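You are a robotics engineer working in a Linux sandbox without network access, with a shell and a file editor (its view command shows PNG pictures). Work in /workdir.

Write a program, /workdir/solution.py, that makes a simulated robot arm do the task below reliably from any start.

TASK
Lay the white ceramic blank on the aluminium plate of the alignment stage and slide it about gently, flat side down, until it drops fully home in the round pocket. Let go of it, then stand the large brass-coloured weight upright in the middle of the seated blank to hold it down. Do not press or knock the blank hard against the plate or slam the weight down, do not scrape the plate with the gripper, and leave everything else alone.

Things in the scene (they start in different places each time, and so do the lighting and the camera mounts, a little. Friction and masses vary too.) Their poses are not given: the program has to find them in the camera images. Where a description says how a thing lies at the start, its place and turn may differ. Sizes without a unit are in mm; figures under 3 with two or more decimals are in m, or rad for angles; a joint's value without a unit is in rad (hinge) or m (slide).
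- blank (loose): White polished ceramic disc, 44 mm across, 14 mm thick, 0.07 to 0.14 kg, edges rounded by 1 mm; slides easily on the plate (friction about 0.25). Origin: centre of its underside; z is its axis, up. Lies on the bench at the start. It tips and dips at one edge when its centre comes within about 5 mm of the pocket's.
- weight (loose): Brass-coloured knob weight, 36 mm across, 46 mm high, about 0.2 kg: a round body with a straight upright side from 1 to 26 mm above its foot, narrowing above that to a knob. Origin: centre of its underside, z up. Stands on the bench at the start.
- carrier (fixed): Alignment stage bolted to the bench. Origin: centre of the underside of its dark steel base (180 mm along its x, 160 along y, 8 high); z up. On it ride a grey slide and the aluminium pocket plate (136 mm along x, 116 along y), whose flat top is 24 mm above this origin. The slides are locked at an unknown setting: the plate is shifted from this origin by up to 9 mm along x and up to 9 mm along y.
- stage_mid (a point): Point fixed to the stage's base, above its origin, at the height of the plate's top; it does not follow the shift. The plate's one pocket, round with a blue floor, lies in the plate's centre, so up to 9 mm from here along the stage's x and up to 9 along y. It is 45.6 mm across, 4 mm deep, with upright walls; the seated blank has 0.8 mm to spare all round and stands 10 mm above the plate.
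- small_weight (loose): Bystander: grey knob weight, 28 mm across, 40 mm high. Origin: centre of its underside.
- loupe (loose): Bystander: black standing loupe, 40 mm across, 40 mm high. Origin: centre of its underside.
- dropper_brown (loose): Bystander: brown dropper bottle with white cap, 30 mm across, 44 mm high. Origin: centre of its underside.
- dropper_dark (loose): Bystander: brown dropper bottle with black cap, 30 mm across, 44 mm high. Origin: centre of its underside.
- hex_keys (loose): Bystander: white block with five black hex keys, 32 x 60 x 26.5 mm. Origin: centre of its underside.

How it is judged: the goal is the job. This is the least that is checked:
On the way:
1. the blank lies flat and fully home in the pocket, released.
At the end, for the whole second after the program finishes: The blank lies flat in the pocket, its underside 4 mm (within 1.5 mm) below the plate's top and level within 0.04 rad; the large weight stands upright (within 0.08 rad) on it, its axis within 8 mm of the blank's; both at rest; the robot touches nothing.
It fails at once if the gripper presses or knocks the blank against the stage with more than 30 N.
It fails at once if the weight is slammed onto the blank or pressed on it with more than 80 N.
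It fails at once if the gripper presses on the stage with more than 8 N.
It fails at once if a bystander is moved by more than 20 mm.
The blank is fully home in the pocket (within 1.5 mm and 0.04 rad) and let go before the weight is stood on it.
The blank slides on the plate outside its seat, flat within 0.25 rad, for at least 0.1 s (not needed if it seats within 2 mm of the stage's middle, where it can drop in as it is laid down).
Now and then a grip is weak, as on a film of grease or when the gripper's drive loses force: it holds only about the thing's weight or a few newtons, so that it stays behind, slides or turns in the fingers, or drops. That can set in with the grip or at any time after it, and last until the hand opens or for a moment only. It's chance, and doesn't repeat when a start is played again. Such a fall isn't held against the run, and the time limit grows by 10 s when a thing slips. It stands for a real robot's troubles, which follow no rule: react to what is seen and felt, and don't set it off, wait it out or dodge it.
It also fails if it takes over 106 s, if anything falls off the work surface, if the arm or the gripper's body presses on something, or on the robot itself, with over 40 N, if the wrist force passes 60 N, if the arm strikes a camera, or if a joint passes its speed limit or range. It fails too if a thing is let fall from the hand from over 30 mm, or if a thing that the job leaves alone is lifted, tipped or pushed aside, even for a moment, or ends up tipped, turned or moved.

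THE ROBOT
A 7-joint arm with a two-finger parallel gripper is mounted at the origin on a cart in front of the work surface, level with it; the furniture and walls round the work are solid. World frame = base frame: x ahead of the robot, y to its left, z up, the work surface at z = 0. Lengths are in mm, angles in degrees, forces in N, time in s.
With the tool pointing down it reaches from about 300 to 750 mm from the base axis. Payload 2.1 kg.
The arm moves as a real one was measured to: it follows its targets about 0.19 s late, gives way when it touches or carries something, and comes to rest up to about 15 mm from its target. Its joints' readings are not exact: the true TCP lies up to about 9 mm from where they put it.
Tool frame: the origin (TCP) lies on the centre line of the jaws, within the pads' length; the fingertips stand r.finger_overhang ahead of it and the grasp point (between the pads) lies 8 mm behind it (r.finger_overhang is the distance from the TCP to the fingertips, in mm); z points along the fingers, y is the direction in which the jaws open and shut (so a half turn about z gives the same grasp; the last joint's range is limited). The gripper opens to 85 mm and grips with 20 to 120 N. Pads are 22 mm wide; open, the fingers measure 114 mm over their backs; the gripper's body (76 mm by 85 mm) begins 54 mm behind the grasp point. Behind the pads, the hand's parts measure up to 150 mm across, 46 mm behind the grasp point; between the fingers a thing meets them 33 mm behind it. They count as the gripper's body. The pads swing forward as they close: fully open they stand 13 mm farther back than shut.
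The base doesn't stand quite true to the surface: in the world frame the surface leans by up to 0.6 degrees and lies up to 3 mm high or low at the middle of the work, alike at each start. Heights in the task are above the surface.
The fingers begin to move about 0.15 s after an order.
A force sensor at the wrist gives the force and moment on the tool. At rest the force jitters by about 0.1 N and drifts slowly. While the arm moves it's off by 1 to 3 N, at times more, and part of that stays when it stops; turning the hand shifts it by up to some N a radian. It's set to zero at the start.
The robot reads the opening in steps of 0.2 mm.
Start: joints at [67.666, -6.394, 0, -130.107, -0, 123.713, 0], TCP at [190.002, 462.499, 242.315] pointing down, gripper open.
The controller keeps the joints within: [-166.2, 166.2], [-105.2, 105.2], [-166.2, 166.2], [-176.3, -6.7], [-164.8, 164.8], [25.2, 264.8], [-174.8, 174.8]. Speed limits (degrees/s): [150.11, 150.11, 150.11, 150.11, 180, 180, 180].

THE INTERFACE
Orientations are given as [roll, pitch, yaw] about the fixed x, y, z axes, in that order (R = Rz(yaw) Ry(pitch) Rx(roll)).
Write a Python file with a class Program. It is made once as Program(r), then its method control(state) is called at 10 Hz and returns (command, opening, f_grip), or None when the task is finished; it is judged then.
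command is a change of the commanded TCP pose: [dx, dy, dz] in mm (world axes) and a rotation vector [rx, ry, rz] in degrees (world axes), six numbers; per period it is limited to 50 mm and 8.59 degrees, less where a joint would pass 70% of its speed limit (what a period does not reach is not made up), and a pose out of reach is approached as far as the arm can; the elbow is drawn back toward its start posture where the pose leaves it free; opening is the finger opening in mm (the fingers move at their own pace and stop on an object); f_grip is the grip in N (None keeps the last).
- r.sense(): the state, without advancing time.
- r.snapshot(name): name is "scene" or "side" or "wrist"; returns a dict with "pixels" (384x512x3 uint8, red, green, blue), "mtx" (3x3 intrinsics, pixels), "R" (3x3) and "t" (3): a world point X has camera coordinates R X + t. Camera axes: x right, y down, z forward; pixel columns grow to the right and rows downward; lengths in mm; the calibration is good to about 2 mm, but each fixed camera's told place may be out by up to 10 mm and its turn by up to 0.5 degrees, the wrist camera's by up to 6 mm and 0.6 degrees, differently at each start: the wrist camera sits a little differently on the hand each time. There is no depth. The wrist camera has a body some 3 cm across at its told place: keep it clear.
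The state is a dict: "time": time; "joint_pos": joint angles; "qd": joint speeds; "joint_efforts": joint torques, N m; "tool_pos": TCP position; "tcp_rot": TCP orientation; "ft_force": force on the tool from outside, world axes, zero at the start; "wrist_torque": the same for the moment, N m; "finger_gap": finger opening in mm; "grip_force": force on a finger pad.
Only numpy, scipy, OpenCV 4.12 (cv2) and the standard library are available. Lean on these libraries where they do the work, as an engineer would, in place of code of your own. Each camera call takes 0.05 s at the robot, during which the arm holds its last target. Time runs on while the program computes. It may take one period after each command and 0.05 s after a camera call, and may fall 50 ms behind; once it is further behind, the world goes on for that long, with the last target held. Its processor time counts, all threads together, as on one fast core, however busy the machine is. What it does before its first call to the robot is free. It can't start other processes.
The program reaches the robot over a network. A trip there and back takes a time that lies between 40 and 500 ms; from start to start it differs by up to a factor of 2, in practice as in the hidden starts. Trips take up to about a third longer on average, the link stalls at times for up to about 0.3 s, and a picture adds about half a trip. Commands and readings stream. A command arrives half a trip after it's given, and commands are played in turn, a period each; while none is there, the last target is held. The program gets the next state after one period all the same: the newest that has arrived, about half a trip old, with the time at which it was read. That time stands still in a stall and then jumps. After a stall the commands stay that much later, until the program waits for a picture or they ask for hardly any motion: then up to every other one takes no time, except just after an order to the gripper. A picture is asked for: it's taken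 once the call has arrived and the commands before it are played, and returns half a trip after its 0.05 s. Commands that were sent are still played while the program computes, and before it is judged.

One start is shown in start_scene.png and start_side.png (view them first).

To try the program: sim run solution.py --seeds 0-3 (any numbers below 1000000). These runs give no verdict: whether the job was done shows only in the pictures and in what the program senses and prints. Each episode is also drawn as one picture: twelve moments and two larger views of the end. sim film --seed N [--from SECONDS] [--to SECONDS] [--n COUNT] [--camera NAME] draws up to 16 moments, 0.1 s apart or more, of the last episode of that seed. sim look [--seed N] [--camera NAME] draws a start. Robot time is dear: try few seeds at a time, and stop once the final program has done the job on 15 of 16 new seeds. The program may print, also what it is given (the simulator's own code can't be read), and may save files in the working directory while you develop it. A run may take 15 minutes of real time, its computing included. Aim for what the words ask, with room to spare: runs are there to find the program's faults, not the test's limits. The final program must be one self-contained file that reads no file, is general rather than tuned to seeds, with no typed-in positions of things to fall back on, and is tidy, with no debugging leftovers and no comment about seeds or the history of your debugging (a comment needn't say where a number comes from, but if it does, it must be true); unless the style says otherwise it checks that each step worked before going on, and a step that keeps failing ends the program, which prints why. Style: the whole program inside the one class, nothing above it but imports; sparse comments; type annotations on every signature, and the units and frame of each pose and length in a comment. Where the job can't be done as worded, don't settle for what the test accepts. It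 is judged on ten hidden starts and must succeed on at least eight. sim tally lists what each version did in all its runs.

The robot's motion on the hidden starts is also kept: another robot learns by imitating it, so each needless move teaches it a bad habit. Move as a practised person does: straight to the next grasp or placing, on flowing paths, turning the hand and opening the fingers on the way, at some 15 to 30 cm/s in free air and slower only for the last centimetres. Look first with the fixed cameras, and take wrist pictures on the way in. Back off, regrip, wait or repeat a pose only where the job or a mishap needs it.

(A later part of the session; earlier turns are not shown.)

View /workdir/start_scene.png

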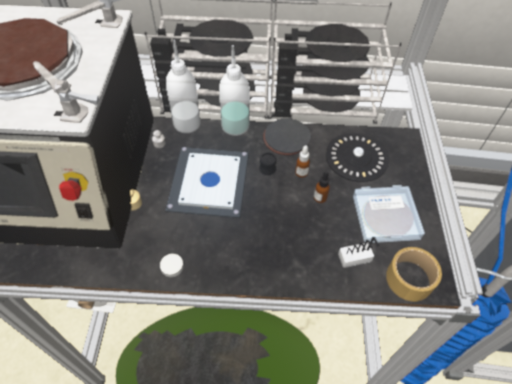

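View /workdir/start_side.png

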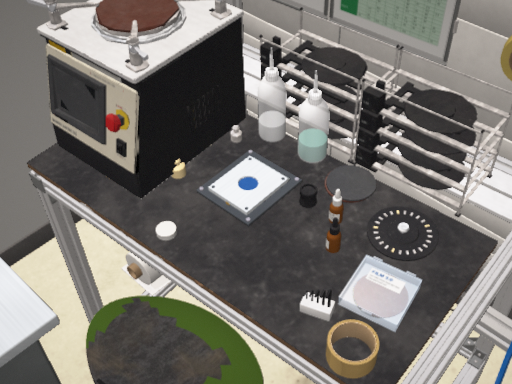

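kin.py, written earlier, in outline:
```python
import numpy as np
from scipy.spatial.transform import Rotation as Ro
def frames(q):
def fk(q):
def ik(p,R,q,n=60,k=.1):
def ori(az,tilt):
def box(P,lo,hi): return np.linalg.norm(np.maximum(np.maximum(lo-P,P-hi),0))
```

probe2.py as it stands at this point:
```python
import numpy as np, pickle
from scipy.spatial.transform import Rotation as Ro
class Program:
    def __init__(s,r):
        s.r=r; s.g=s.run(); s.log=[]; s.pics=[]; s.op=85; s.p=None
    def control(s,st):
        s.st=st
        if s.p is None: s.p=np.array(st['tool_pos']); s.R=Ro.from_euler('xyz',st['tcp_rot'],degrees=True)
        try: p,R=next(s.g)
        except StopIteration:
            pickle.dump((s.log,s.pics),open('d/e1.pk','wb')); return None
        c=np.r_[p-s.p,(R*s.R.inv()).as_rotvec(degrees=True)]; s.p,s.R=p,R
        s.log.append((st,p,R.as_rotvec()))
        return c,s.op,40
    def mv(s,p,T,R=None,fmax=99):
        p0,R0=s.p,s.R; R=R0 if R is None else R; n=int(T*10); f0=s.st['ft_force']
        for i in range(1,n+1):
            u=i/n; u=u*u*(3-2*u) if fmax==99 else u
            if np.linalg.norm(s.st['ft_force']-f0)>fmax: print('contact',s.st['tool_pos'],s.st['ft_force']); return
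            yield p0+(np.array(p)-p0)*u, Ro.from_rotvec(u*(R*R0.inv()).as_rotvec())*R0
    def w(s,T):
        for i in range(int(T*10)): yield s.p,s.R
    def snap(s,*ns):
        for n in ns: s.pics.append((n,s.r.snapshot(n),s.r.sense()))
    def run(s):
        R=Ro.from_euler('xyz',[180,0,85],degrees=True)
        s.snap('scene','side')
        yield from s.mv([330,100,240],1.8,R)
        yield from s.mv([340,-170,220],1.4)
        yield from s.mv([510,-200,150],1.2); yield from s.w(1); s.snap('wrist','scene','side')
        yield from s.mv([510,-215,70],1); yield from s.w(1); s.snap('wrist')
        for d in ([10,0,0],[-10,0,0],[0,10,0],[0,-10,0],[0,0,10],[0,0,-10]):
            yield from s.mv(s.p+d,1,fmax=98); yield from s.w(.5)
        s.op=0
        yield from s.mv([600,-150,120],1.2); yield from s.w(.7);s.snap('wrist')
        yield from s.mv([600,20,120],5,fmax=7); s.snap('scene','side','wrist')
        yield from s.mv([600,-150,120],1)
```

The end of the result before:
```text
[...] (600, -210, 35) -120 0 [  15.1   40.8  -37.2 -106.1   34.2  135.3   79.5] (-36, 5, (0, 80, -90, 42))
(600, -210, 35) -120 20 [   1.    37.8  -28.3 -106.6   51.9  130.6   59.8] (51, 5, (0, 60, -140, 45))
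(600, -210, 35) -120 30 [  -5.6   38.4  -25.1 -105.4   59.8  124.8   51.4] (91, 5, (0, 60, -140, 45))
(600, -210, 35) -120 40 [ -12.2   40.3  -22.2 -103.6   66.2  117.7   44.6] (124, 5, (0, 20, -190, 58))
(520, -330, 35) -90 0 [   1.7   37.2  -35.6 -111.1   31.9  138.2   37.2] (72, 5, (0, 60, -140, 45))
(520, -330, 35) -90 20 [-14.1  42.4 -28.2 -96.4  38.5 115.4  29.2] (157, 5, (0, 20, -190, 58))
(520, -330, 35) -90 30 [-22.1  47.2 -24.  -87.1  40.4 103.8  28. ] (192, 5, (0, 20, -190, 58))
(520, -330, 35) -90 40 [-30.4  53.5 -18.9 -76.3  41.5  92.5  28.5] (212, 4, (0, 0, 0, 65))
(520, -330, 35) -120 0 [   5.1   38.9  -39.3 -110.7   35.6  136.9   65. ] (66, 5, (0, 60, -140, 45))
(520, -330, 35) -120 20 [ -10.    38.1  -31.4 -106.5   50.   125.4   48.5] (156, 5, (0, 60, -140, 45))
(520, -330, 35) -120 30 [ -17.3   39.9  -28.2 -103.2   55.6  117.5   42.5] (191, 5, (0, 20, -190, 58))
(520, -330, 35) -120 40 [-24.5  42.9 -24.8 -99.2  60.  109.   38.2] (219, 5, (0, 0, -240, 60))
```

```bash
cd /workdir; python3 - <<'E'
s=open('probe2.py').read()
s=s.replace("        s.log.append(","        if len(s.log)%10==0: pickle.dump((s.log,s.pics),open('d/e1.pk','wb'))\n        s.log.append(")
s=s[:s.index("    def run(s):")]+'''    def run(s):
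        o=lambda az,t:Ro.from_euler('z',az,degrees=True)*Ro.from_euler('x',180,degrees=True)*Ro.from_euler('y',-t,degrees=True)
        s.snap('scene','side','wrist')
        yield from s.mv([320,130,240],1.8,o(0,0))
        s.op=60
        yield from s.mv([360,-170,200],1.6,o(-90,30))
        yield from s.mv([510,-215,110],1.2,o(-100,45)); yield from s.w(1); s.snap('wrist','side')
        yield from s.mv([510,-215,60],1); yield from s.w(1); s.snap('wrist')
        for d in ([10,0,0],[-10,0,0],[0,10,0],[0,-10,0]):
            yield from s.mv(s.p+d,1,fmax=98); yield from s.w(.3)
        s.op=44
        yield from s.mv([540,-320,90],1); yield from s.w(.7); s.snap('wrist')
        yield from s.mv([630,-130,80],1.5,o(-90,50)); 
        yield from s.mv([630,-120,40],.7); yield from s.w(.7); s.snap('wrist')
        yield from s.mv([630,-120,-10],4,fmax=7); yield from s.w(.5); s.snap('wrist')
        yield from s.mv(s.p+[0,30,25],.8);yield from s.w(.5)
        yield from s.mv([630,-5,s.p[2]],5,fmax=7); s.snap('side','wrist')
        yield from s.mv([600,-150,120],1)
'''
open('probe2.py','w').write(s)
E
sim run probe2.py --seeds 2; python3 -c "
import pickle,numpy as np,cv2
from kin import *
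L,P=pickle.load(open('d/e1.pk','rb'))
q=Q0
for i,(st,p,R) in enumerate(L):
  q=ik(p,Ro.from_rotvec(R).as_matrix(),q,10)
  er=(Ro.from_euler('xyz',st['tcp_rot'],degrees=True)*Ro.from_rotvec(R).inv()).as_rotvec(degrees=True)
  if i>40 or i%4==0: print('%.2f'%st['time'],p,st['tool_pos']-p,er,st['ft_force'],round(st['finger_gap'],1),*((st['joint_pos'],np.degrees(q),clear(np.radians(st['joint_pos']))[0]) if i%10==0 else ()))
I=[x[1]['pixels'][...,::-1] for x in P[2:]];I+=[I[0]*0]*9
cv2.imwrite('m.png',np.vstack([np.hstack(I[i:i+3]) for i in (0,3,6)]))"
```

View /workdir/m.png

```text
seed 2: ran (33.76 s)
  peaks (forces smoothed over 0.04 s; joint_speed as a share of its limit): {'wrist_N': 11.05, 'joint_speed': 0.31}
  printed:
    contact [ 621.87329268 -118.63881669    6.54720998] [-3.45631865 -0.59206539  7.12023131]
seed 2 drawn, picture: /workdir/pics/film_6_2.png
1 run
0.00 [191.  459.3 241.1] [-1.2  3.   0. ] [-0.   0.   0.6] [0. 0. 0.] 85.5 [  67.7   -6.3    0.  -130.1   -0.   123.7    0. ] [  67.5   -6.7   -0.1 -130.6   -0.   123.8    0.4] 274
1.13 [214.4 399.6 240.9] [-24.   61.6  -0.6] [-0.1  0.1 12.5] [-0.4 -0.2  0.8] 85.1
1.53 [254.9 296.1 240.6] [-39.1 118.5  -6. ] [-0.7  1.1 22.7] [ 0.4  1.3 -2.2] 85.1
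1.94 [295.5 192.7 240.2] [-33.6 117.6  -2.9] [-0.   0.8 22.8] [-2.2  0.1 -0.6] 85.1
2.33 [318.8 133.  240. ] [-19.1  74.2  -2.6] [ 0.4  0.4 14.8] [ 0.6  0.3 -0.9] 85.1
2.74 [323.7 102.3 236.3] [-0.9 38.4  1.2] [-1.4 -2.2 10.3] [ 0.4 -0.1 -0.7] 85.1 [  34.6  -34.1  -11.2 -155.7   -6.6  122.2   26.6] [  29.9  -35.7  -13.8 -156.5   -6.   120.3   29.9] 85
3.12 [336.3   8.  223.7] [ -7.8 103.6  10.1] [-8.6 -8.2 30.1] [-0.4  1.   0.1] 60.0
3.53 [ 350.7 -100.4  209.3] [-14.9 116.5  12.8] [-10.2 -10.5  35.6] [2.1 0.8 0.8] 60.0
3.94 [ 359.6 -166.6  200.4] [-13.8  73.9   8.1] [-7.  -7.7 22.8] [1.3 0.5 0.5] 60.0
4.34 [ 383.4 -177.   185.9] [-29.   12.7  10.2] [-4.5 -1.6  5. ] [ 0.  -0.7 -0.1] 60.0
4.72 [ 453.6 -198.1  143.9] [-81.2  24.8  46.3] [-9.1  0.   4.8] [-0.4 -0.3  1.7] 60.0 [  -5.5   -5.   -32.7 -136.7   23.6  112.4   40.4] [  -0.9   21.   -40.5 -118.4   45.4  101.3   30.7] 151
4.73 [ 471.1 -203.3  133.3] [-96.9  29.9  56.3] [-10.6   0.2   5.8] [ 0.1 -0.1  1.7] 60.0
4.92 [ 486.6 -208.   124.1] [-86.8  29.   54.4] [-9.7  0.1  4.5] [-1.1 -0.6 -0.3] 60.0
5.04 [ 498.9 -211.7  116.7] [-79.9  25.7  48.4] [-9.2  0.5  4.2] [-1.6 -0.4 -0.5] 60.0
5.11 [ 507.  -214.1  111.8] [-80.   24.9  45.4] [-9.3  0.8  4.3] [-0.3 -1.4 -1.6] 60.0
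5.24 [ 510. -215.  110.] [-63.3  20.7  33.8] [-7.7  1.   3.2] [-0.1  0.5 -0.5] 60.0
5.34 [ 510. -215.  110.] [-47.1  16.   24.2] [-6.2  0.9  2.2] [-0.4  0.3 -0.4] 60.0
5.42 [ 510. -215.  110.] [-34.5  11.9  15.9] [-5.1  0.9  1.5] [-0.6  0.8  0.1] 60.0
5.54 [ 510. -215.  110.] [-20.2   6.6   4.4] [-3.7  0.8  0.9] [-1.2 -0.1  0.2] 60.0
5.63 [ 510. -215.  110.] [-12.6   3.4  -3.2] [-2.9  0.7  0.7] [-0.2  0.1 -0.4] 60.0
5.74 [ 510. -215.  110.] [-7.7  0.9 -8.7] [-2.4  0.6  0.6] [ 0.4 -0.6 -0.3] 60.0 [ -23.2   29.4  -16.8 -108.4   45.5  104.3   34.9] [ -13.3   33.   -29.4 -105.5   52.6   97.2   32.4] 192
5.84 [ 510. -215.  110.] [-4.9  0.2 -9.6] [-1.9  0.2  0.6] [-0.4 -0.1  0. ] 60.0
5.91 [ 510. -215.  110.] [-3.4  0.3 -8.7] [-1.7 -0.   0.4] [-0.2 -0.8  0.2] 60.0
6.04 [ 510. -215.  110.] [-0.9  0.6 -6.8] [-1.1 -0.4  0.2] [-0.6  0.4  0.3] 60.0
6.12 [ 510. -215.  110.] [-0.3  1.1 -6.3] [-0.9 -0.5  0.1] [-0.3  0.   0. ] 60.0
6.23 [ 510. -215.  110.] [-0.4  1.6 -6. ] [-0.6 -0.4  0.2] [-0.4 -0.1 -0.1] 60.0
6.33 [ 510.  -215.   108.6] [-0.6  2.1 -4.3] [-0.3 -0.4  0.3] [-0.4 -0.  -0.1] 60.0
6.99 [ 510.  -215.   104.8] [-1.7  3.1  1. ] [ 0.5 -0.3  0.5] [-0.4 -0.2  0. ] 60.0
7.09 [ 510.  -215.    99.2] [-1.6  3.3  6.6] [ 0.5 -0.2  0.5] [-0.4 -0.  -0. ] 60.0
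7.20 [ 510.  -215.    92.4] [-1.4  3.4 13.2] [ 0.4 -0.2  0.6] [-0.4 -0.2  0.1] 60.0
7.30 [ 510. -215.   85.] [-1.   3.3 20.3] [ 0.3 -0.3  0.6] [-0.3  0.   0.2] 60.0 [ -34.2   29.8   -5.  -106.8   42.5  104.7   37.1] [ -14.4   35.5  -27.8 -105.2   53.5   98.9   30.8] 193
7.39 [ 510.  -215.    77.6] [-0.5  3.  27.3] [ 0.2 -0.3  0.6] [-0.7  0.1  0.1] 60.0
7.49 [ 510.  -215.    70.8] [-0.1  2.4 32.3] [ 0.1 -0.4  0.6] [-0.1  0.   0.5] 60.0
7.60 [ 510.  -215.    65.2] [-0.   1.9 32.9] [ 0.  -0.4  0.5] [-0.  -0.3  1. ] 60.0
7.68 [ 510.  -215.    61.4] [-0.2  1.8 30.9] [ 0.  -0.2  0.3] [-0.2 -0.7  0.6] 60.0
7.77 [ 510. -215.   60.] [-0.5  2.1 25.6] [ 0.  -0.   0.2] [-1.3  0.2 -0.2] 60.0
7.90 [ 510. -215.   60.] [-1.2  2.8 14.8] [0.1 0.3 0. ] [-1.4 -0.8  0.1] 60.0
8.00 [ 510. -215.   60.] [-1.6  3.4  8. ] [ 0.1  0.5 -0.1] [-0.5  0.1  0.5] 60.0
8.10 [ 510. -215.   60.] [-2.   3.8  3.1] [ 0.2  0.6 -0.1] [ 0.1 -0.   0.7] 60.0
8.18 [ 510. -215.   60.] [-2.1  4.   1. ] [ 0.2  0.6 -0.1] [-0.5 -0.1 -0.2] 60.0
8.28 [ 510. -215.   60.] [-2.1  3.9  0. ] [ 0.2  0.5 -0.1] [-0.5  0.1 -0.1] 60.0 [ -40.1   34.3    2.1 -106.8   40.2  110.2   37.2] [ -15.8   38.1  -26.  -104.7   54.4  100.6   29.4] 193
8.40 [ 510. -215.   60.] [-2.   3.6  0.3] [0.2 0.3 0.1] [-0.2  0.1  0. ] 60.0
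8.49 [ 510. -215.   60.] [-1.9  3.4  0.6] [0.2 0.2 0.1] [-0.1 -0.3  0. ] 60.0
8.60 [ 510. -215.   60.] [-1.8  3.1  0.9] [0.2 0.1 0.2] [-0.2 -0.1 -0.2] 60.0
8.69 [ 510. -215.   60.] [-1.7  3.   1.1] [ 0.2 -0.   0.3] [-0.3 -0.1 -0.1] 60.0
8.80 [ 510. -215.   60.] [-1.6  2.8  1.4] [ 0.1 -0.2  0.4] [-0.4 -0.1  0.1] 60.0
8.90 [ 511. -215.   60.] [-2.5  2.7  1.7] [ 0.1 -0.2  0.5] [-0.3  0.1  0. ] 60.0
9.27 [ 512. -215.   60.] [-3.3  2.4  1.8] [ 0.1 -0.3  0.6] [-0.3  0.  -0.1] 60.0
9.35 [ 513. -215.   60.] [-4.3  2.3  1.8] [ 0.2 -0.3  0.6] [-0.2  0.1 -0. ] 60.0
9.46 [ 514. -215.   60.] [-5.3  2.4  1.8] [ 0.1 -0.3  0.6] [-0.3  0.   0.1] 60.0
9.56 [ 515. -215.   60.] [-5.9  2.7  1.7] [ 0.1 -0.3  0.6] [-0.2 -0.2  0. ] 60.0 [ -44.5   34.5    7.  -106.8   37.8  111.4   37.7] [ -16.    38.5  -25.6 -103.8   54.4  100.5   29.9] 194
9.62 [ 516. -215.   60.] [-6.6  3.   1.7] [ 0.1 -0.3  0.6] [-0.5 -0.1 -0.1] 60.0
9.76 [ 517. -215.   60.] [-6.9  3.7  1.6] [ 0.1 -0.3  0.6] [-0.5 -0.1 -0. ] 60.0
9.85 [ 518. -215.   60.] [-7.6  4.   1.6] [ 0.1 -0.2  0.6] [-0.4  0.1  0. ] 60.0
9.97 [ 519. -215.   60.] [-8.4  4.1  1.6] [ 0.1 -0.2  0.6] [-0.5 -0.1  0.1] 60.0
10.06 [ 520. -215.   60.] [-9.2  4.3  1.5] [ 0.1 -0.2  0.6] [-0.5 -0.1  0.3] 60.0
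10.14 [ 520. -215.   60.] [-8.7  4.5  1.5] [ 0.1 -0.2  0.6] [-0.5  0.  -0.2] 60.0
10.26 [ 520. -215.   60.] [-7.8  4.7  1.6] [ 0.  -0.2  0.6] [-0.5 -0.3  0.1] 60.0
10.37 [ 520. -215.   60.] [-6.8  4.7  1.7] [ 0.  -0.2  0.6] [-0.5 -0.1  0. ] 60.0
10.44 [ 519. -215.   60.] [-5.1  4.7  1.7] [ 0.  -0.2  0.6] [-0.5 -0.  -0. ] 60.0
10.57 [ 518. -215.   60.] [-3.   4.7  1.6] [ 0.  -0.2  0.6] [-0.4  0.  -0.2] 60.0 [ -46.5   35.1    9.8 -106.2   36.3  112.2   39.3] [ -16.1   38.8  -25.3 -103.2   54.4  100.5   30.2] 192
10.66 [ 517. -215.   60.] [-1.6  4.7  1.5] [ 0.  -0.2  0.6] [-0.3  0.1 -0.2] 60.0
10.76 [ 516. -215.   60.] [-0.5  4.6  1.4] [ 0.  -0.2  0.6] [-0.4  0.2 -0.1] 60.0
10.85 [ 515. -215.   60.] [0.5 4.5 1.4] [ 0.  -0.2  0.6] [-0.4 -0.1  0. ] 60.0
10.96 [ 514. -215.   60.] [1.2 4.2 1.4] [ 0.1 -0.2  0.6] [-0.3 -0.1  0.1] 60.0
11.05 [ 513. -215.   60.] [1.9 3.8 1.5] [ 0.1 -0.2  0.6] [-0.4  0.1  0.2] 60.0
11.17 [ 512. -215.   60.] [2.5 3.1 1.6] [ 0.1 -0.2  0.6] [-0.5  0.2  0.1] 60.0
11.27 [ 511. -215.   60.] [3.1 2.6 1.7] [ 0.1 -0.2  0.6] [-0.4  0.1 -0. ] 60.0
11.36 [ 510. -215.   60.] [3.8 2.1 1.8] [ 0.1 -0.3  0.6] [-0.5 -0.2 -0.1] 60.0
11.47 [ 510. -215.   60.] [3.4 1.7 1.8] [ 0.1 -0.3  0.6] [-0.3  0.   0. ] 60.0
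11.57 [ 510. -215.   60.] [3.  1.3 1.8] [ 0.1 -0.3  0.6] [-0.4 -0.1 -0. ] 60.0 [ -48.5   35.4   11.6 -106.1   35.1  112.3   39.6] [ -15.8   38.1  -26.  -104.7   54.4  100.6   29.4] 195
11.67 [ 510. -215.   60.] [2.4 1.1 1.7] [ 0.2 -0.3  0.6] [-0.3  0.1 -0.1] 60.0
11.75 [ 510. -214.   60.] [1.8 0.1 1.4] [ 0.2 -0.3  0.6] [-0.1  0.1  0.2] 60.0
11.84 [ 510. -213.   60.] [ 1.1 -1.   1.1] [ 0.2 -0.2  0.6] [-0.2 -0.1  0.1] 60.0
11.95 [ 510. -212.   60.] [ 0.6 -2.   0.8] [ 0.3 -0.2  0.6] [-0.3  0.   0.4] 60.0
12.07 [ 510. -211.   60.] [ 0.5 -3.   0.9] [ 0.3 -0.3  0.6] [-0.2 -0.   0. ] 60.0
12.17 [ 510. -210.   60.] [ 0.6 -3.8  0.9] [ 0.3 -0.3  0.6] [-0.2  0.2 -0.2] 60.0
12.25 [ 510. -209.   60.] [ 0.7 -4.3  0.8] [ 0.3 -0.3  0.6] [-0.  -0.2 -0. ] 60.0
12.37 [ 510. -208.   60.] [ 0.9 -4.2  0.5] [ 0.3 -0.3  0.6] [-0.5  0.1 -0. ] 60.0
12.47 [ 510. -207.   60.] [ 1.1 -4.1  0.2] [ 0.3 -0.3  0.6] [-0.4 -0.4  0.1] 60.0
12.56 [ 510. -206.   60.] [ 1.3 -4.2 -0.1] [ 0.3 -0.3  0.6] [-0.3 -0.2  0.1] 60.0 [ -49.7   35.4   13.  -106.9   34.7  113.    39.7] [ -14.6   37.3  -26.3 -106.1   54.9  101.3   29.4] 192
12.66 [ 510. -205.   60.] [ 1.5 -4.2 -0.4] [ 0.4 -0.3  0.6] [-0.3 -0.2  0.2] 60.0
12.77 [ 510. -205.   60.] [ 1.6 -3.1 -0.8] [ 0.4 -0.3  0.7] [-0.2  0.   0.2] 60.0
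12.86 [ 510. -205.   60.] [ 1.7 -2.3 -1.1] [ 0.4 -0.3  0.7] [-0.5  0.3  0.2] 60.0
12.95 [ 510. -205.   60.] [ 1.8 -1.4 -1.4] [ 0.4 -0.3  0.7] [-0.3 -0.4  0.1] 60.0
13.06 [ 510. -206.   60.] [ 2.   0.6 -1.7] [ 0.4 -0.3  0.7] [-0.3 -0.1  0.1] 60.0
13.17 [ 510. -207.   60.] [ 2.1  2.5 -2. ] [ 0.4 -0.3  0.7] [-0.3 -0.1  0.2] 60.0
13.26 [ 510. -208.   60.] [ 2.2  3.9 -2.1] [ 0.5 -0.3  0.7] [-0.4  0.3  0.1] 60.0
13.36 [ 510. -209.   60.] [ 2.2  5.  -2.1] [ 0.5 -0.3  0.7] [-0.4 -0.1  0.1] 60.0
13.47 [ 510. -210.   60.] [ 2.1  5.8 -2. ] [ 0.5 -0.3  0.6] [-0.4 -0.   0.2] 60.0
13.55 [ 510. -211.   60.] [ 1.9  6.4 -2. ] [ 0.5 -0.3  0.6] [-0.5  0.  -0.1] 60.0 [ -50.1   35.4   14.  -107.5   34.6  113.8   39.9] [ -15.2   37.8  -26.2 -105.3   54.6  100.9   29.4] 187
13.67 [ 510. -212.   60.] [ 1.3  6.5 -2.1] [ 0.4 -0.3  0.6] [-0.3 -0.1  0.1] 60.0
13.76 [ 510. -213.   60.] [ 0.9  6.7 -2.2] [ 0.4 -0.3  0.6] [-0.4 -0.2 -0.2] 60.0
13.87 [ 510. -214.   60.] [ 0.3  6.9 -2.3] [ 0.4 -0.3  0.6] [-0.3 -0.1 -0.3] 60.0
13.94 [ 510. -215.   60.] [-0.   7.3 -2.4] [ 0.3 -0.3  0.5] [-0.2  0.2  0. ] 60.0
14.07 [ 510. -215.   60.] [-0.6  6.4 -2.4] [ 0.3 -0.3  0.5] [-0.1 -0.   0.1] 60.0
14.16 [ 510. -215.   60.] [-1.   5.8 -2.5] [ 0.3 -0.2  0.5] [-0.   0.   0.4] 60.0
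14.25 [ 510. -215.   60.] [-1.4  5.2 -2.6] [ 0.2 -0.2  0.5] [-0.3  0.1 -0.1] 60.0
14.35 [ 510.8 -217.9   60.8] [-2.7  7.4 -3.5] [ 0.2 -0.2  0.5] [-0.4  0.  -0.1] 60.0
14.47 [ 513.1 -225.9   63.1] [-5.3 14.6 -5.8] [ 0.1 -0.2  0.5] [-0.5  0.   0. ] 60.0
14.56 [ 516.5 -237.7   66.5] [-8.8 26.  -9.1] [ 0.1 -0.2  0.4] [-0.4  0.1 -0.1] 60.0 [ -51.    35.4   14.2 -107.5   33.9  113.8   39.9] [ -18.6   39.9  -25.3 -100.    53.1   98.3   30.5] 193
14.66 [ 520.6 -252.    70.6] [-12.9  40.3 -13.1] [ 0.1 -0.2  0.5] [-0.2  0.3  0.2] 60.0
14.76 [ 525.  -267.5   75. ] [-17.3  55.5 -17.4] [ 0.1 -0.2  0.5] [-0.4  0.4 -0.1] 59.4
14.87 [ 529.4 -283.    79.4] [-20.9  68.4 -20.9] [-0.2 -0.3  0.4] [-0.4  0.6 -0.7] 44.9
14.96 [ 533.5 -297.3   83.5] [-22.8  76.7 -22.9] [-0.7 -0.4  0.3] [-1.7 -0.3  0.1] 44.1
15.07 [ 536.9 -309.1   86.9] [-22.2  77.8 -22.1] [-1.3 -0.6  0.1] [-0.9 -0.1  0.5] 44.1
15.17 [ 539.2 -317.1   89.2] [-20.3  73.3 -18.9] [-1.4 -0.8 -0. ] [-0.9  1.2 -0.3] 44.1
15.26 [ 540. -320.   90.] [-17.4  62.7 -14.6] [-1.5 -0.8 -0.1] [-2.1  1.  -0.2] 44.1
15.36 [ 540. -320.   90.] [-13.6  47.   -9.5] [-1.5 -0.9 -0.2] [-1.1  1.2  1. ] 44.1
15.46 [ 540. -320.   90.] [-9.9 32.  -5.3] [-1.4 -1.  -0.2] [-0.9 -0.3  0.4] 44.1
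15.56 [ 540. -320.   90.] [-6.5 19.2 -2.3] [-1.3 -1.  -0.3] [-0.8 -0.4  0.4] 44.1 [-54.1  42.6  13.5 -89.1  28.5 104.1  43.8] [-30.7  48.5 -19.6 -79.1  48.2  89.7  36.1] 275
15.66 [ 540. -320.   90.] [-3.6  9.8 -0.7] [-1.2 -1.  -0.3] [ 0.1 -0.2  0.4] 44.1
15.77 [ 540. -320.   90.] [-1.3  4.2 -0.9] [-1.1 -1.  -0.3] [-0.3  0.2  0.8] 44.1
15.85 [ 540. -320.   90.] [-0.4  2.6 -1.8] [-1.  -0.9 -0.3] [-0.5  0.2  0.3] 44.1
15.97 [ 540. -320.   90.] [-0.1  1.7 -2.9] [-1.  -0.9 -0.2] [-0.3 -0.2 -0. ] 44.1
16.07 [ 541.1 -317.6   89.9] [-1.3 -1.  -3.2] [-1.1 -0.8 -0.3] [-0.4  0.1  0.1] 44.1
16.51 [ 544.4 -310.8   89.5] [-4.7 -8.2 -2.7] [-1.4 -0.7 -0.6] [-0.3  0.   0.2] 44.1
16.61 [ 549.4 -300.2   89. ] [ -9.6 -18.7  -2.1] [-1.6 -0.6 -1.2] [-0.4  0.2  0. ] 44.1
16.71 [ 555.8 -286.7   88.2] [-15.8 -31.9  -1.3] [-2.  -0.6 -1.8] [-0.8 -0.2 -0.1] 44.1
16.79 [ 563.3 -270.7   87.4] [-22.4 -46.4  -0.2] [-2.3 -0.7 -2.6] [-1.  -0.7 -0. ] 44.1
16.79 [ 571.7 -253.1   86.5] [-30.8 -64.    0.7] [-2.8 -0.6 -3.5] [-1.  -0.7 -0. ] 44.1 [-54.5  46.1  13.7 -83.2  27.1 101.3  45. ] [-25.3  47.6 -18.3 -81.7  49.8  91.1  37. ] 283
17.01 [ 580.5 -234.5   85.5] [-31.2 -68.6   2.7] [-2.4 -0.8 -3.7] [ 0.4 -0.9 -0.1] 44.1
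17.09 [ 589.5 -215.5   84.5] [-35.7 -79.1   3.6] [-2.5 -0.7 -4.2] [0.  1.1 0.2] 44.1
17.19 [ 598.3 -196.9   83.5] [-39.8 -87.6   4.3] [-2.7 -0.6 -4.5] [-1.6 -1.2  0.1] 44.1
17.30 [ 606.7 -179.3   82.6] [-42.4 -90.8   5. ] [-2.6 -0.5 -4.4] [-0.6 -0.4  0.7] 44.1
17.41 [ 614.2 -163.3   81.8] [-42.9 -88.    5.7] [-2.3 -0.2 -4. ] [-0.6  0.6  0.3] 44.1
17.50 [ 620.6 -149.8   81. ] [-42.2 -83.8   6. ] [-2.2 -0.  -3.5] [-0.4 -0.6 -1.2] 44.1
17.61 [ 625.6 -139.2   80.5] [-37.9 -73.    5.5] [-2.1  0.1 -2.7] [ 0.9 -0.3  1.7] 44.1
17.70 [ 628.9 -132.4   80.1] [-33.5 -62.2   4.6] [-2.   0.2 -2. ] [-0.1 -0.6 -0.6] 44.1
17.80 [ 630. -130.   80.] [-27.5 -46.5   3.1] [-1.8  0.2 -1.1] [-0.3 -0.5  0.3] 44.1
17.91 [ 630.  -129.4   77.8] [-21.3 -29.6   3.5] [-1.6  0.3 -0.1] [-0.6 -0.5  0.5] 44.1 [-45.2  48.5  20.2 -84.   27.1 103.1  49.4] [-17.9  49.7 -13.2 -79.9  52.   93.1  40.4] 146
17.98 [ 630.  -128.    72.1] [-17.9 -20.8   8.1] [-1.4  0.4  0.5] [-0.6  0.8  0.6] 44.1
18.11 [ 630.  -126.1   64.3] [-13.4 -10.   14.8] [-1.2  0.4  1.2] [ 0.1  1.1 -0.1] 44.1
18.20 [ 630.  -123.9   55.7] [-11.2  -6.8  22.8] [-1.1  0.4  1.5] [0.2 0.1 0.1] 44.1
18.28 [ 630.  -122.    47.9] [-10.1  -6.7  30.1] [-1.1  0.4  1.6] [-0.   0.5  0.2] 44.1
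18.39 [ 630.  -120.6   42.2] [-9.7 -7.9 34. ] [-1.   0.4  1.6] [-0.5 -0.7  0.1] 44.1
18.49 [ 630. -120.   40.] [-9.6 -8.3 32.2] [-1.   0.5  1.4] [-0.   0.3  0. ] 44.1
18.61 [ 630. -120.   40.] [-9.6 -7.2 24.4] [-0.9  0.7  1.1] [-0.7 -0.5  0.2] 44.1
18.71 [ 630. -120.   40.] [-9.5 -5.  16. ] [-0.8  0.9  0.8] [-0.4  0.2  0.4] 44.1
18.81 [ 630. -120.   40.] [-9.6 -2.3  7.8] [-0.7  1.1  0.7] [0.1 0.2 0.1] 44.1
18.91 [ 630. -120.   40.] [-9.7  0.1  1.6] [-0.6  1.3  0.7] [ 0.2  0.2 -0.8] 44.1 [-42.2  52.8  20.9 -83.5  27.3 106.7  49.9] [-18.   52.8 -11.8 -80.   52.5  96.2  38.9] 108
18.97 [ 630. -120.   40.] [-9.7  1.  -0.6] [-0.6  1.3  0.7] [-0.3  0.5 -0.7] 44.1
18.97 [ 630. -120.   40.] [-9.7  1.  -0.6] [-0.6  1.3  0.7] [-0.3  0.5 -0.7] 44.1
19.19 [ 630. -120.   40.] [-8.6  0.8 -1.1] [-0.6  1.2  0.6] [-0.5 -0.1  0. ] 44.1
19.30 [ 630.  -120.    38.8] [-7.9  0.3  0.7] [-0.6  1.1  0.6] [-0.3 -0.1  0.1] 44.1
19.73 [ 630.  -120.    37.5] [-7.6  0.3  2.3] [-0.6  1.1  0.5] [-0.4 -0.1 -0. ] 44.1
19.82 [ 630.  -120.    36.2] [-7.6  0.3  3.6] [-0.6  1.1  0.5] [-0.4  0.  -0. ] 44.1
19.93 [ 630. -120.   35.] [-7.6  0.3  4.8] [-0.6  1.1  0.5] [-0.5 -0.1 -0.1] 44.1
20.02 [ 630.  -120.    33.8] [-7.6  0.3  6. ] [-0.6  1.1  0.5] [-0.4  0.   0.2] 44.1
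20.12 [ 630.  -120.    32.5] [-7.7  0.5  6.9] [-0.5  1.1  0.6] [-0.4 -0.1 -0. ] 44.1
20.23 [ 630.  -120.    31.2] [-8.   0.8  7.3] [-0.5  1.1  0.6] [-0.1  0.4 -0.1] 44.1 [-42.   53.3  20.9 -83.1  27.5 106.9  49.8] [-18.3  53.8 -11.3 -79.5  52.4  96.8  38.6] 107
20.32 [ 630. -120.   30.] [-8.3  0.9  7.4] [-0.5  1.1  0.6] [-0.3 -0.1  0.2] 44.1
20.43 [ 630.  -120.    28.8] [-8.6  1.   7. ] [-0.4  1.1  0.6] [-0.5 -0.   0.1] 44.1
20.51 [ 630.  -120.    27.5] [-8.7  1.1  7.2] [-0.4  1.1  0.6] [-0.7  0.1 -0.1] 44.1
20.62 [ 630.  -120.    26.2] [-8.8  1.1  7. ] [-0.4  1.1  0.6] [-0.6  0.2 -0.1] 44.1
20.73 [ 630. -120.   25.] [-8.8  1.1  7. ] [-0.4  1.1  0.6] [-0.2  0.2 -0. ] 44.1
20.83 [ 630.  -120.    23.8] [-8.7  1.1  7. ] [-0.4  1.1  0.6] [-0.6 -0.   0.1] 44.1
20.93 [ 630.  -120.    22.5] [-8.7  1.1  7.2] [-0.4  1.1  0.6] [-0.3 -0.1  0.3] 44.1
21.01 [ 630.  -120.    21.2] [-8.7  1.1  7.6] [-0.4  1.1  0.6] [-0.1  0.2  0.3] 44.1
21.13 [ 630. -120.   20.] [-8.7  1.1  7.3] [-0.4  1.1  0.6] [-0.5 -0.2  0.1] 44.1
21.23 [ 630.  -120.    18.8] [-8.7  1.1  7.3] [-0.4  1.1  0.6] [-0.8  0.5  0. ] 44.1 [-41.7  54.6  20.5 -82.7  27.5 107.5  49.2] [-18.7  55.1 -10.7 -78.9  52.4  97.5  38.2] 107
21.32 [ 630.  -120.    17.5] [-8.7  1.2  7.4] [-0.4  1.1  0.6] [-0.4  0.3  0.3] 44.1
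21.40 [ 630.  -120.    16.2] [-8.7  1.2  7.8] [-0.4  1.1  0.6] [-0.4 -0.1 -0.2] 44.1
21.53 [ 630. -120.   15.] [-8.6  1.2  7.4] [-0.4  1.1  0.6] [-0.4 -0.1  0.1] 44.1
21.63 [ 630.  -120.    13.8] [-8.6  1.2  7.4] [-0.4  1.1  0.6] [-0.7  0.1  0. ] 44.1
21.73 [ 630.  -120.    12.5] [-8.6  1.2  7.4] [-0.4  1.1  0.6] [-0.5 -0.1  0.5] 44.1
21.83 [ 630.  -120.    11.3] [-8.6  1.2  7.5] [-0.4  1.1  0.6] [-0.1 -0.5  0. ] 44.1
21.91 [ 630. -120.   10.] [-8.5  1.3  7.8] [-0.4  1.1  0.6] [-0.2 -0.3  0.5] 44.1
22.03 [ 630.  -120.     8.8] [-8.5  1.3  7.6] [-0.4  1.1  0.6] [-0.2 -0.3  0.3] 44.1
22.13 [ 630.  -120.     7.5] [-8.5  1.3  7.6] [-0.3  1.1  0.5] [-0.4 -0.2  0.6] 44.1
22.23 [ 630.  -120.     6.2] [-8.4  1.3  7.7] [-0.3  1.1  0.5] [-0.4 -0.2  0.1] 44.1 [-41.4  56.1  20.3 -82.   27.5 108.1  48.7] [-19.1  56.6 -10.1 -78.1  52.2  98.2  37.9] 107
22.33 [ 630. -120.    5.] [-8.4  1.4  7.7] [-0.3  1.1  0.5] [-0.2 -0.1  0.3] 44.1
22.41 [ 630.  -120.     3.8] [-8.4  1.4  8.1] [-0.3  1.1  0.5] [-0.3 -0.4  0.5] 44.1
22.52 [ 630.  -120.     2.5] [-8.3  1.4  8. ] [-0.3  1.1  0.5] [-0.4 -0.1  0.1] 44.1
22.62 [ 630.  -120.     1.2] [-8.3  1.4  8. ] [-0.3  1.1  0.5] [-0.3 -0.4  0.4] 44.1
22.73 [ 630. -120.    0.] [-8.3  1.5  7.9] [-0.3  1.1  0.5] [-0.5 -0.1  0.2] 44.1
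22.83 [ 630.  -120.    -1.2] [-8.2  1.5  8.1] [-0.3  1.1  0.5] [-1.4 -0.7  3.2] 44.1
22.93 [ 630.  -120.    -2.5] [-8.1  1.4  9.3] [-0.3  1.   0.5] [-2.8 -0.3  3.2] 44.1
23.03 [ 630.  -120.    -3.8] [-8.1  1.4 10.5] [-0.3  1.   0.5] [-2.8 -0.   3.4] 44.1
23.10 [ 630. -120.   -5.] [-8.1  1.4 11.7] [-0.3  1.   0.6] [-2.7 -0.1  3.9] 44.1
23.21 [ 630.  -120.    -6.2] [-8.1  1.4 12.9] [-0.2  1.   0.6] [-2.7 -0.3  4.6] 44.1 [-41.3  57.   20.1 -81.5  27.5 108.4  48.3] [-19.5  58.1  -9.5 -77.2  52.1  98.9  37.6] 107
23.33 [ 630.  -120.    -7.5] [-8.1  1.4 14.1] [-0.2  1.   0.6] [-2.8 -0.4  5.5] 44.1
23.43 [ 630.  -120.    -8.8] [-8.1  1.4 15.3] [-0.2  0.9  0.6] [-3.2 -0.5  6.2] 44.1
23.53 [ 630.  -120.    -8.8] [-8.1  1.4 15.3] [-0.2  0.9  0.6] [-3.5 -0.6  7.1] 44.1
23.62 [ 630.  -120.    -8.8] [-8.1  1.4 15.3] [-0.2  0.9  0.6] [-3.9 -0.6  7.9] 44.1
23.73 [ 630.  -120.    -8.8] [-8.1  1.3 15.2] [-0.2  0.9  0.6] [-4.4 -0.8  8.7] 44.1
23.83 [ 630.  -120.    -8.8] [-8.1  1.3 15.2] [-0.2  0.9  0.6] [-4.5 -0.7  9.2] 44.1
23.91 [ 630.  -120.    -8.8] [-8.1  1.3 15.2] [-0.2  0.9  0.6] [-4.6 -0.7  9.2] 44.1
24.00 [ 630.  -118.7   -7.7] [-8.1  0.1 14.1] [-0.2  0.9  0.6] [-4.5 -0.8  9.2] 44.1
24.42 [ 630.  -115.3   -4.8] [-8.1 -3.4 11.3] [-0.2  0.9  0.6] [-4.5 -0.8  9.2] 44.1
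24.52 [ 630.  -110.5   -0.8] [-8.1 -8.2  7.3] [-0.2  0.9  0.6] [-4.6 -0.7  9.2] 44.1 [-41.3  57.   20.1 -81.5  27.5 108.4  48.2] [-18.4  56.7  -9.9 -79.1  52.7  99.4  37.6] 107
24.62 [ 630.  -105.     3.8] [ -8.1 -13.7   2.7] [-0.2  0.9  0.6] [-4.5 -0.8  9.2] 44.1
24.73 [630.  -99.5   8.3] [ -8.1 -19.1  -1.8] [-0.2  0.9  0.6] [-5.1 -1.1  8.7] 44.1
24.80 [630.  -94.7  12.3] [ -8.  -23.8  -5.8] [-0.2  0.9  0.6] [-5.6 -2.2  9. ] 44.1
24.93 [630.  -91.3  15.2] [ -7.9 -27.   -8.5] [-0.2  0.9  0.6] [-6.9 -4.3  7.9] 44.1
25.01 [630.  -90.   16.2] [ -7.5 -27.6  -9.4] [-0.2  0.9  0.6] [-2.1 -1.9  2.4] 44.1
25.06 [630.  -90.   16.2] [ -6.4 -25.8  -9.4] [-0.2  0.8  0.6] [-2.3 -2.7  2.2] 44.1
25.23 [630.  -90.   16.2] [ -1.8 -13.8  -9.2] [-0.   0.5  0.8] [-0.3 -0.2  0.2] 44.1
25.32 [630.  -90.   16.2] [-0.2 -6.2 -8.9] [-0.   0.3  1.1] [-1.   0.2 -0.8] 44.1
25.43 [630.  -90.   16.2] [ 0.4 -2.1 -8.4] [-0.1  0.3  1.3] [-0.3  0.5 -0.1] 44.1
25.52 [630.  -90.   16.2] [ 0.3 -1.  -7.5] [-0.2  0.3  1.3] [-0.8 -0.1  0.3] 44.1 [-39.3  56.2  20.5 -83.   28.8 110.3  48.2] [-15.6  53.2 -11.2 -83.   54.3 100.   37.8] 80
25.62 [630.  -88.3  16.2] [ 0.4 -2.6 -6.7] [-0.2  0.2  1.3] [-0.7 -0.1  0.2] 44.1
25.71 [630.  -86.6  16.2] [ 0.4 -4.4 -6.4] [-0.2  0.2  1.3] [-0.6 -0.2  0.2] 44.1
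25.82 [630.  -84.9  16.2] [ 0.4 -6.  -6.3] [-0.2  0.2  1.3] [-0.5 -0.2 -0.1] 44.1
25.93 [630.  -83.2  16.2] [ 0.3 -7.5 -6.4] [-0.2  0.2  1.2] [-0.2 -0.2  0. ] 44.1
26.02 [630.  -81.5  16.2] [ 0.1 -8.7 -6.6] [-0.1  0.3  1.2] [-0.5 -0.1  0.2] 44.1
26.12 [630.  -79.8  16.2] [-0.3 -9.8 -6.8] [-0.1  0.3  1.1] [-0.7 -0.3  0. ] 44.1
26.22 [630.  -78.1  16.2] [ -0.7 -10.7  -6.9] [-0.1  0.4  1.1] [-0.6 -0.1 -0. ] 44.1
26.31 [630.  -76.4  16.2] [ -0.8 -11.2  -6.9] [-0.   0.4  1. ] [-0.7 -0.4 -0.1] 44.1
26.37 [630.  -74.7  16.2] [ -0.8 -11.9  -6.9] [-0.   0.4  1. ] [-0.5 -0.1 -0.4] 44.1
26.37 [630.  -73.   16.2] [ -0.8 -13.6  -6.9] [-0.   0.4  1. ] [-0.5 -0.1 -0.4] 44.1 [-39.2  55.6  20.6 -84.1  29.3 110.9  48.2] [-13.8  52.1 -11.3 -85.2  55.4 101.2  37.7] 75
26.62 [630.  -71.3  16.2] [ -0.7 -10.8  -6.8] [-0.1  0.3  1.1] [-0.1 -0.1 -0. ] 44.1
26.71 [630.  -69.6  16.2] [ -0.7 -11.5  -6.8] [-0.1  0.4  1.1] [-0.4 -0.2 -0.1] 44.1
26.82 [630.  -67.9  16.2] [ -0.8 -12.5  -6.8] [-0.1  0.4  1.1] [-0.6 -0.4  0.3] 44.1
26.92 [630.  -66.2  16.2] [ -0.8 -13.1  -6.7] [-0.1  0.3  1.1] [-0.8 -0.3 -0.1] 44.1
27.01 [630.  -64.5  16.2] [ -0.8 -13.4  -6.8] [-0.   0.3  1.1] [-0.7  0.2 -0.2] 44.1
27.12 [630.  -62.8  16.2] [ -0.7 -13.2  -6.8] [-0.   0.3  1.1] [-0.7  0.  -0.4] 44.1
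27.23 [630.  -61.1  16.2] [ -0.7 -12.8  -6.8] [-0.   0.3  1.1] [ 0.  -0.4 -0.6] 44.1
27.32 [630.  -59.4  16.2] [ -0.6 -12.7  -6.8] [-0.   0.3  1.1] [-0.5 -0.  -0. ] 44.1
27.42 [630.  -57.7  16.2] [ -0.6 -12.8  -6.8] [-0.   0.3  1.1] [-1.  -0.  -0.1] 44.1
27.51 [630.  -56.   16.2] [ -0.6 -12.9  -6.8] [-0.   0.3  1.1] [-0.5 -0.1  0.1] 44.1 [-38.2  54.6  20.9 -86.3  30.3 112.6  48.2] [-12.1  51.1 -11.5 -87.2  56.4 102.5  37.7] 58
27.62 [630.  -54.3  16.2] [ -0.6 -12.7  -6.8] [-0.   0.3  1.1] [-0.4 -0.4 -0.3] 44.1
27.71 [630.  -52.6  16.2] [ -0.6 -13.   -6.8] [-0.   0.3  1.1] [-0.3  0.   0.3] 44.1
27.81 [630.  -50.9  16.2] [ -0.6 -13.   -6.8] [-0.   0.3  1.1] [-0.5 -0.7 -0.1] 44.1
27.93 [630.  -49.2  16.2] [ -0.6 -12.7  -6.8] [-0.   0.3  1.1] [-0.5 -0.  -0.2] 44.1
28.02 [630.  -47.5  16.2] [ -0.6 -12.7  -6.8] [-0.   0.3  1.1] [-0.4 -0.2  0.1] 44.1
28.12 [630.  -45.8  16.2] [ -0.5 -12.7  -6.8] [-0.   0.3  1.1] [-0.7 -0.2  0. ] 44.1
28.23 [630.  -44.1  16.2] [ -0.5 -12.7  -6.8] [-0.   0.3  1.2] [ 0.  -0.4  0.4] 44.1
28.32 [630.  -42.4  16.2] [ -0.5 -12.8  -6.8] [-0.   0.3  1.2] [-0.5 -0.4  0.2] 44.1
28.36 [630.  -40.7  16.2] [ -0.5 -13.8  -6.8] [0.  0.3 1.2] [-0.4 -0.2  0.3] 44.1
28.52 [630.  -39.   16.2] [ -0.5 -12.7  -6.8] [0.  0.3 1.2] [-0.2  0.1 -0.1] 44.1 [-37.3  53.6  21.2 -88.3  31.3 114.3  48.2] [-10.4  50.2 -11.5 -89.   57.5 103.7  37.7] 40
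28.62 [630.  -37.3  16.2] [ -0.5 -12.8  -6.8] [0.  0.2 1.2] [-0.  -0.2 -0.3] 44.1
28.73 [630.  -35.6  16.2] [ -0.5 -12.7  -6.8] [0.  0.2 1.2] [ 0.1 -0.1  0.1] 44.1
28.82 [630.  -33.9  16.2] [ -0.5 -12.7  -6.8] [0.  0.2 1.2] [-0.2 -0.2  0.2] 44.1
28.89 [630.  -32.2  16.2] [ -0.5 -13.2  -6.8] [0.  0.2 1.2] [-0.4  0.2 -0.1] 44.1
29.01 [630.  -30.5  16.2] [ -0.5 -12.9  -6.8] [0.  0.2 1.2] [-0.2 -0.1  0. ] 44.1
29.11 [630.  -28.8  16.2] [ -0.5 -12.9  -6.8] [0.  0.2 1.2] [-0.3 -0.3 -0.1] 44.1
29.21 [630.  -27.1  16.2] [ -0.5 -12.9  -6.8] [0.  0.2 1.2] [-0.7 -0.7  0.4] 44.1
29.32 [630.  -25.4  16.2] [ -0.5 -12.8  -6.8] [0.  0.2 1.2] [-0.4 -0.2 -0.3] 44.1
29.42 [630.  -23.7  16.2] [ -0.4 -12.8  -6.8] [0.  0.2 1.2] [-0.2 -0.2 -0.1] 44.1
29.52 [630.  -22.   16.2] [ -0.4 -12.8  -6.8] [0.  0.2 1.2] [-0.2  0.1  0.2] 44.1 [-36.3  52.8  21.6 -90.1  32.2 115.9  48.2] [ -8.8  49.3 -11.5 -90.7  58.5 104.9  37.8] 24
29.62 [630.  -20.3  16.2] [ -0.4 -12.6  -6.8] [0.  0.2 1.2] [-0.4 -0.6  0. ] 44.1
29.72 [630.  -18.6  16.2] [ -0.4 -12.7  -6.8] [0.  0.2 1.2] [-0.6  0.2  0.2] 44.1
29.80 [630.  -16.9  16.2] [ -0.4 -13.   -6.8] [0.1 0.2 1.2] [-0.7 -0.3 -0. ] 44.1
29.93 [630.  -15.2  16.2] [ -0.4 -12.6  -6.8] [0.1 0.1 1.2] [-0.8 -0.8 -0.3] 44.1
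30.02 [630.  -13.5  16.2] [ -0.4 -12.7  -6.8] [0.1 0.1 1.2] [-0.7 -0.5  0. ] 44.1
30.12 [630.  -11.8  16.2] [ -0.4 -12.6  -6.8] [0.1 0.1 1.3] [-0.5 -0.3 -0. ] 44.1
30.21 [630.  -10.1  16.2] [ -0.4 -12.9  -6.8] [0.1 0.1 1.3] [-0.8  0.3 -0.1] 44.1
30.32 [630.   -8.4  16.2] [ -0.4 -12.6  -6.8] [0.1 0.1 1.3] [-0.3 -0.2  0. ] 44.1
30.43 [630.   -6.7  16.2] [ -0.4 -12.6  -6.8] [0.1 0.1 1.3] [-0.5 -0.1  0. ] 44.1
30.52 [630.   -5.   16.2] [ -0.4 -12.7  -6.8] [0.1 0.1 1.3] [-0.5 -0.   0.2] 44.1 [-35.3  52.1  21.9 -91.8  33.3 117.5  48.2] [ -7.2  48.5 -11.5 -92.2  59.5 106.1  37.9] 7
30.61 [629.2  -9.1  19.2] [ 0.5 -7.1 -9.7] [0.1 0.1 1.3] [-0.5  0.  -0.1] 44.1
31.40 [626.9 -20.1  27. ] [  2.7  12.3 -17.5] [0.  0.  1.3] [-0.4 -0.  -0.2] 44.1
31.47 [623.5 -36.3  38.7] [  6.   28.6 -29.1] [0.  0.  1.3] [-0.4 -0.1 -0.1] 44.1
31.60 [619.4 -56.   52.8] [ 10.3  48.2 -42.9] [0.  0.  1.3] [-0.5 -0.3 -0.4] 44.1
31.70 [615.  -77.5  68.1] [ 15.6  68.  -56.5] [-0.1 -0.2  1.3] [-0.4  0.7 -0.4] 44.1
31.79 [610.6 -99.   83.5] [ 21.7  84.1 -68.4] [-0.4 -0.5  0.9] [ 0.  -0.1 -0.7] 44.1
31.88 [ 606.5 -118.7   97.6] [ 26.2  94.2 -76.4] [-0.6 -0.7  0.5] [-0.3  1.1 -1. ] 44.1
32.00 [ 603.1 -134.9  109.2] [ 26.4  91.5 -74.5] [-0.5 -0.6 -0.1] [-0.1  1.3 -1.4] 44.1
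32.09 [ 600.8 -145.9  117.1] [ 24.2  83.  -68. ] [-0.3 -0.5 -0.5] [-0.6 -0.4 -0.4] 44.1
32.19 [ 600. -150.  120.] [ 19.6  63.4 -53.4] [-0.3 -0.5 -0.7] [ 0.4  1.2 -0.9] 44.1 [-40.2  45.9  20.1 -91.9  33.2 110.6  48.2] [-16.8  43.3 -17.9 -85.3  51.6  89.4  38.7] 75
```

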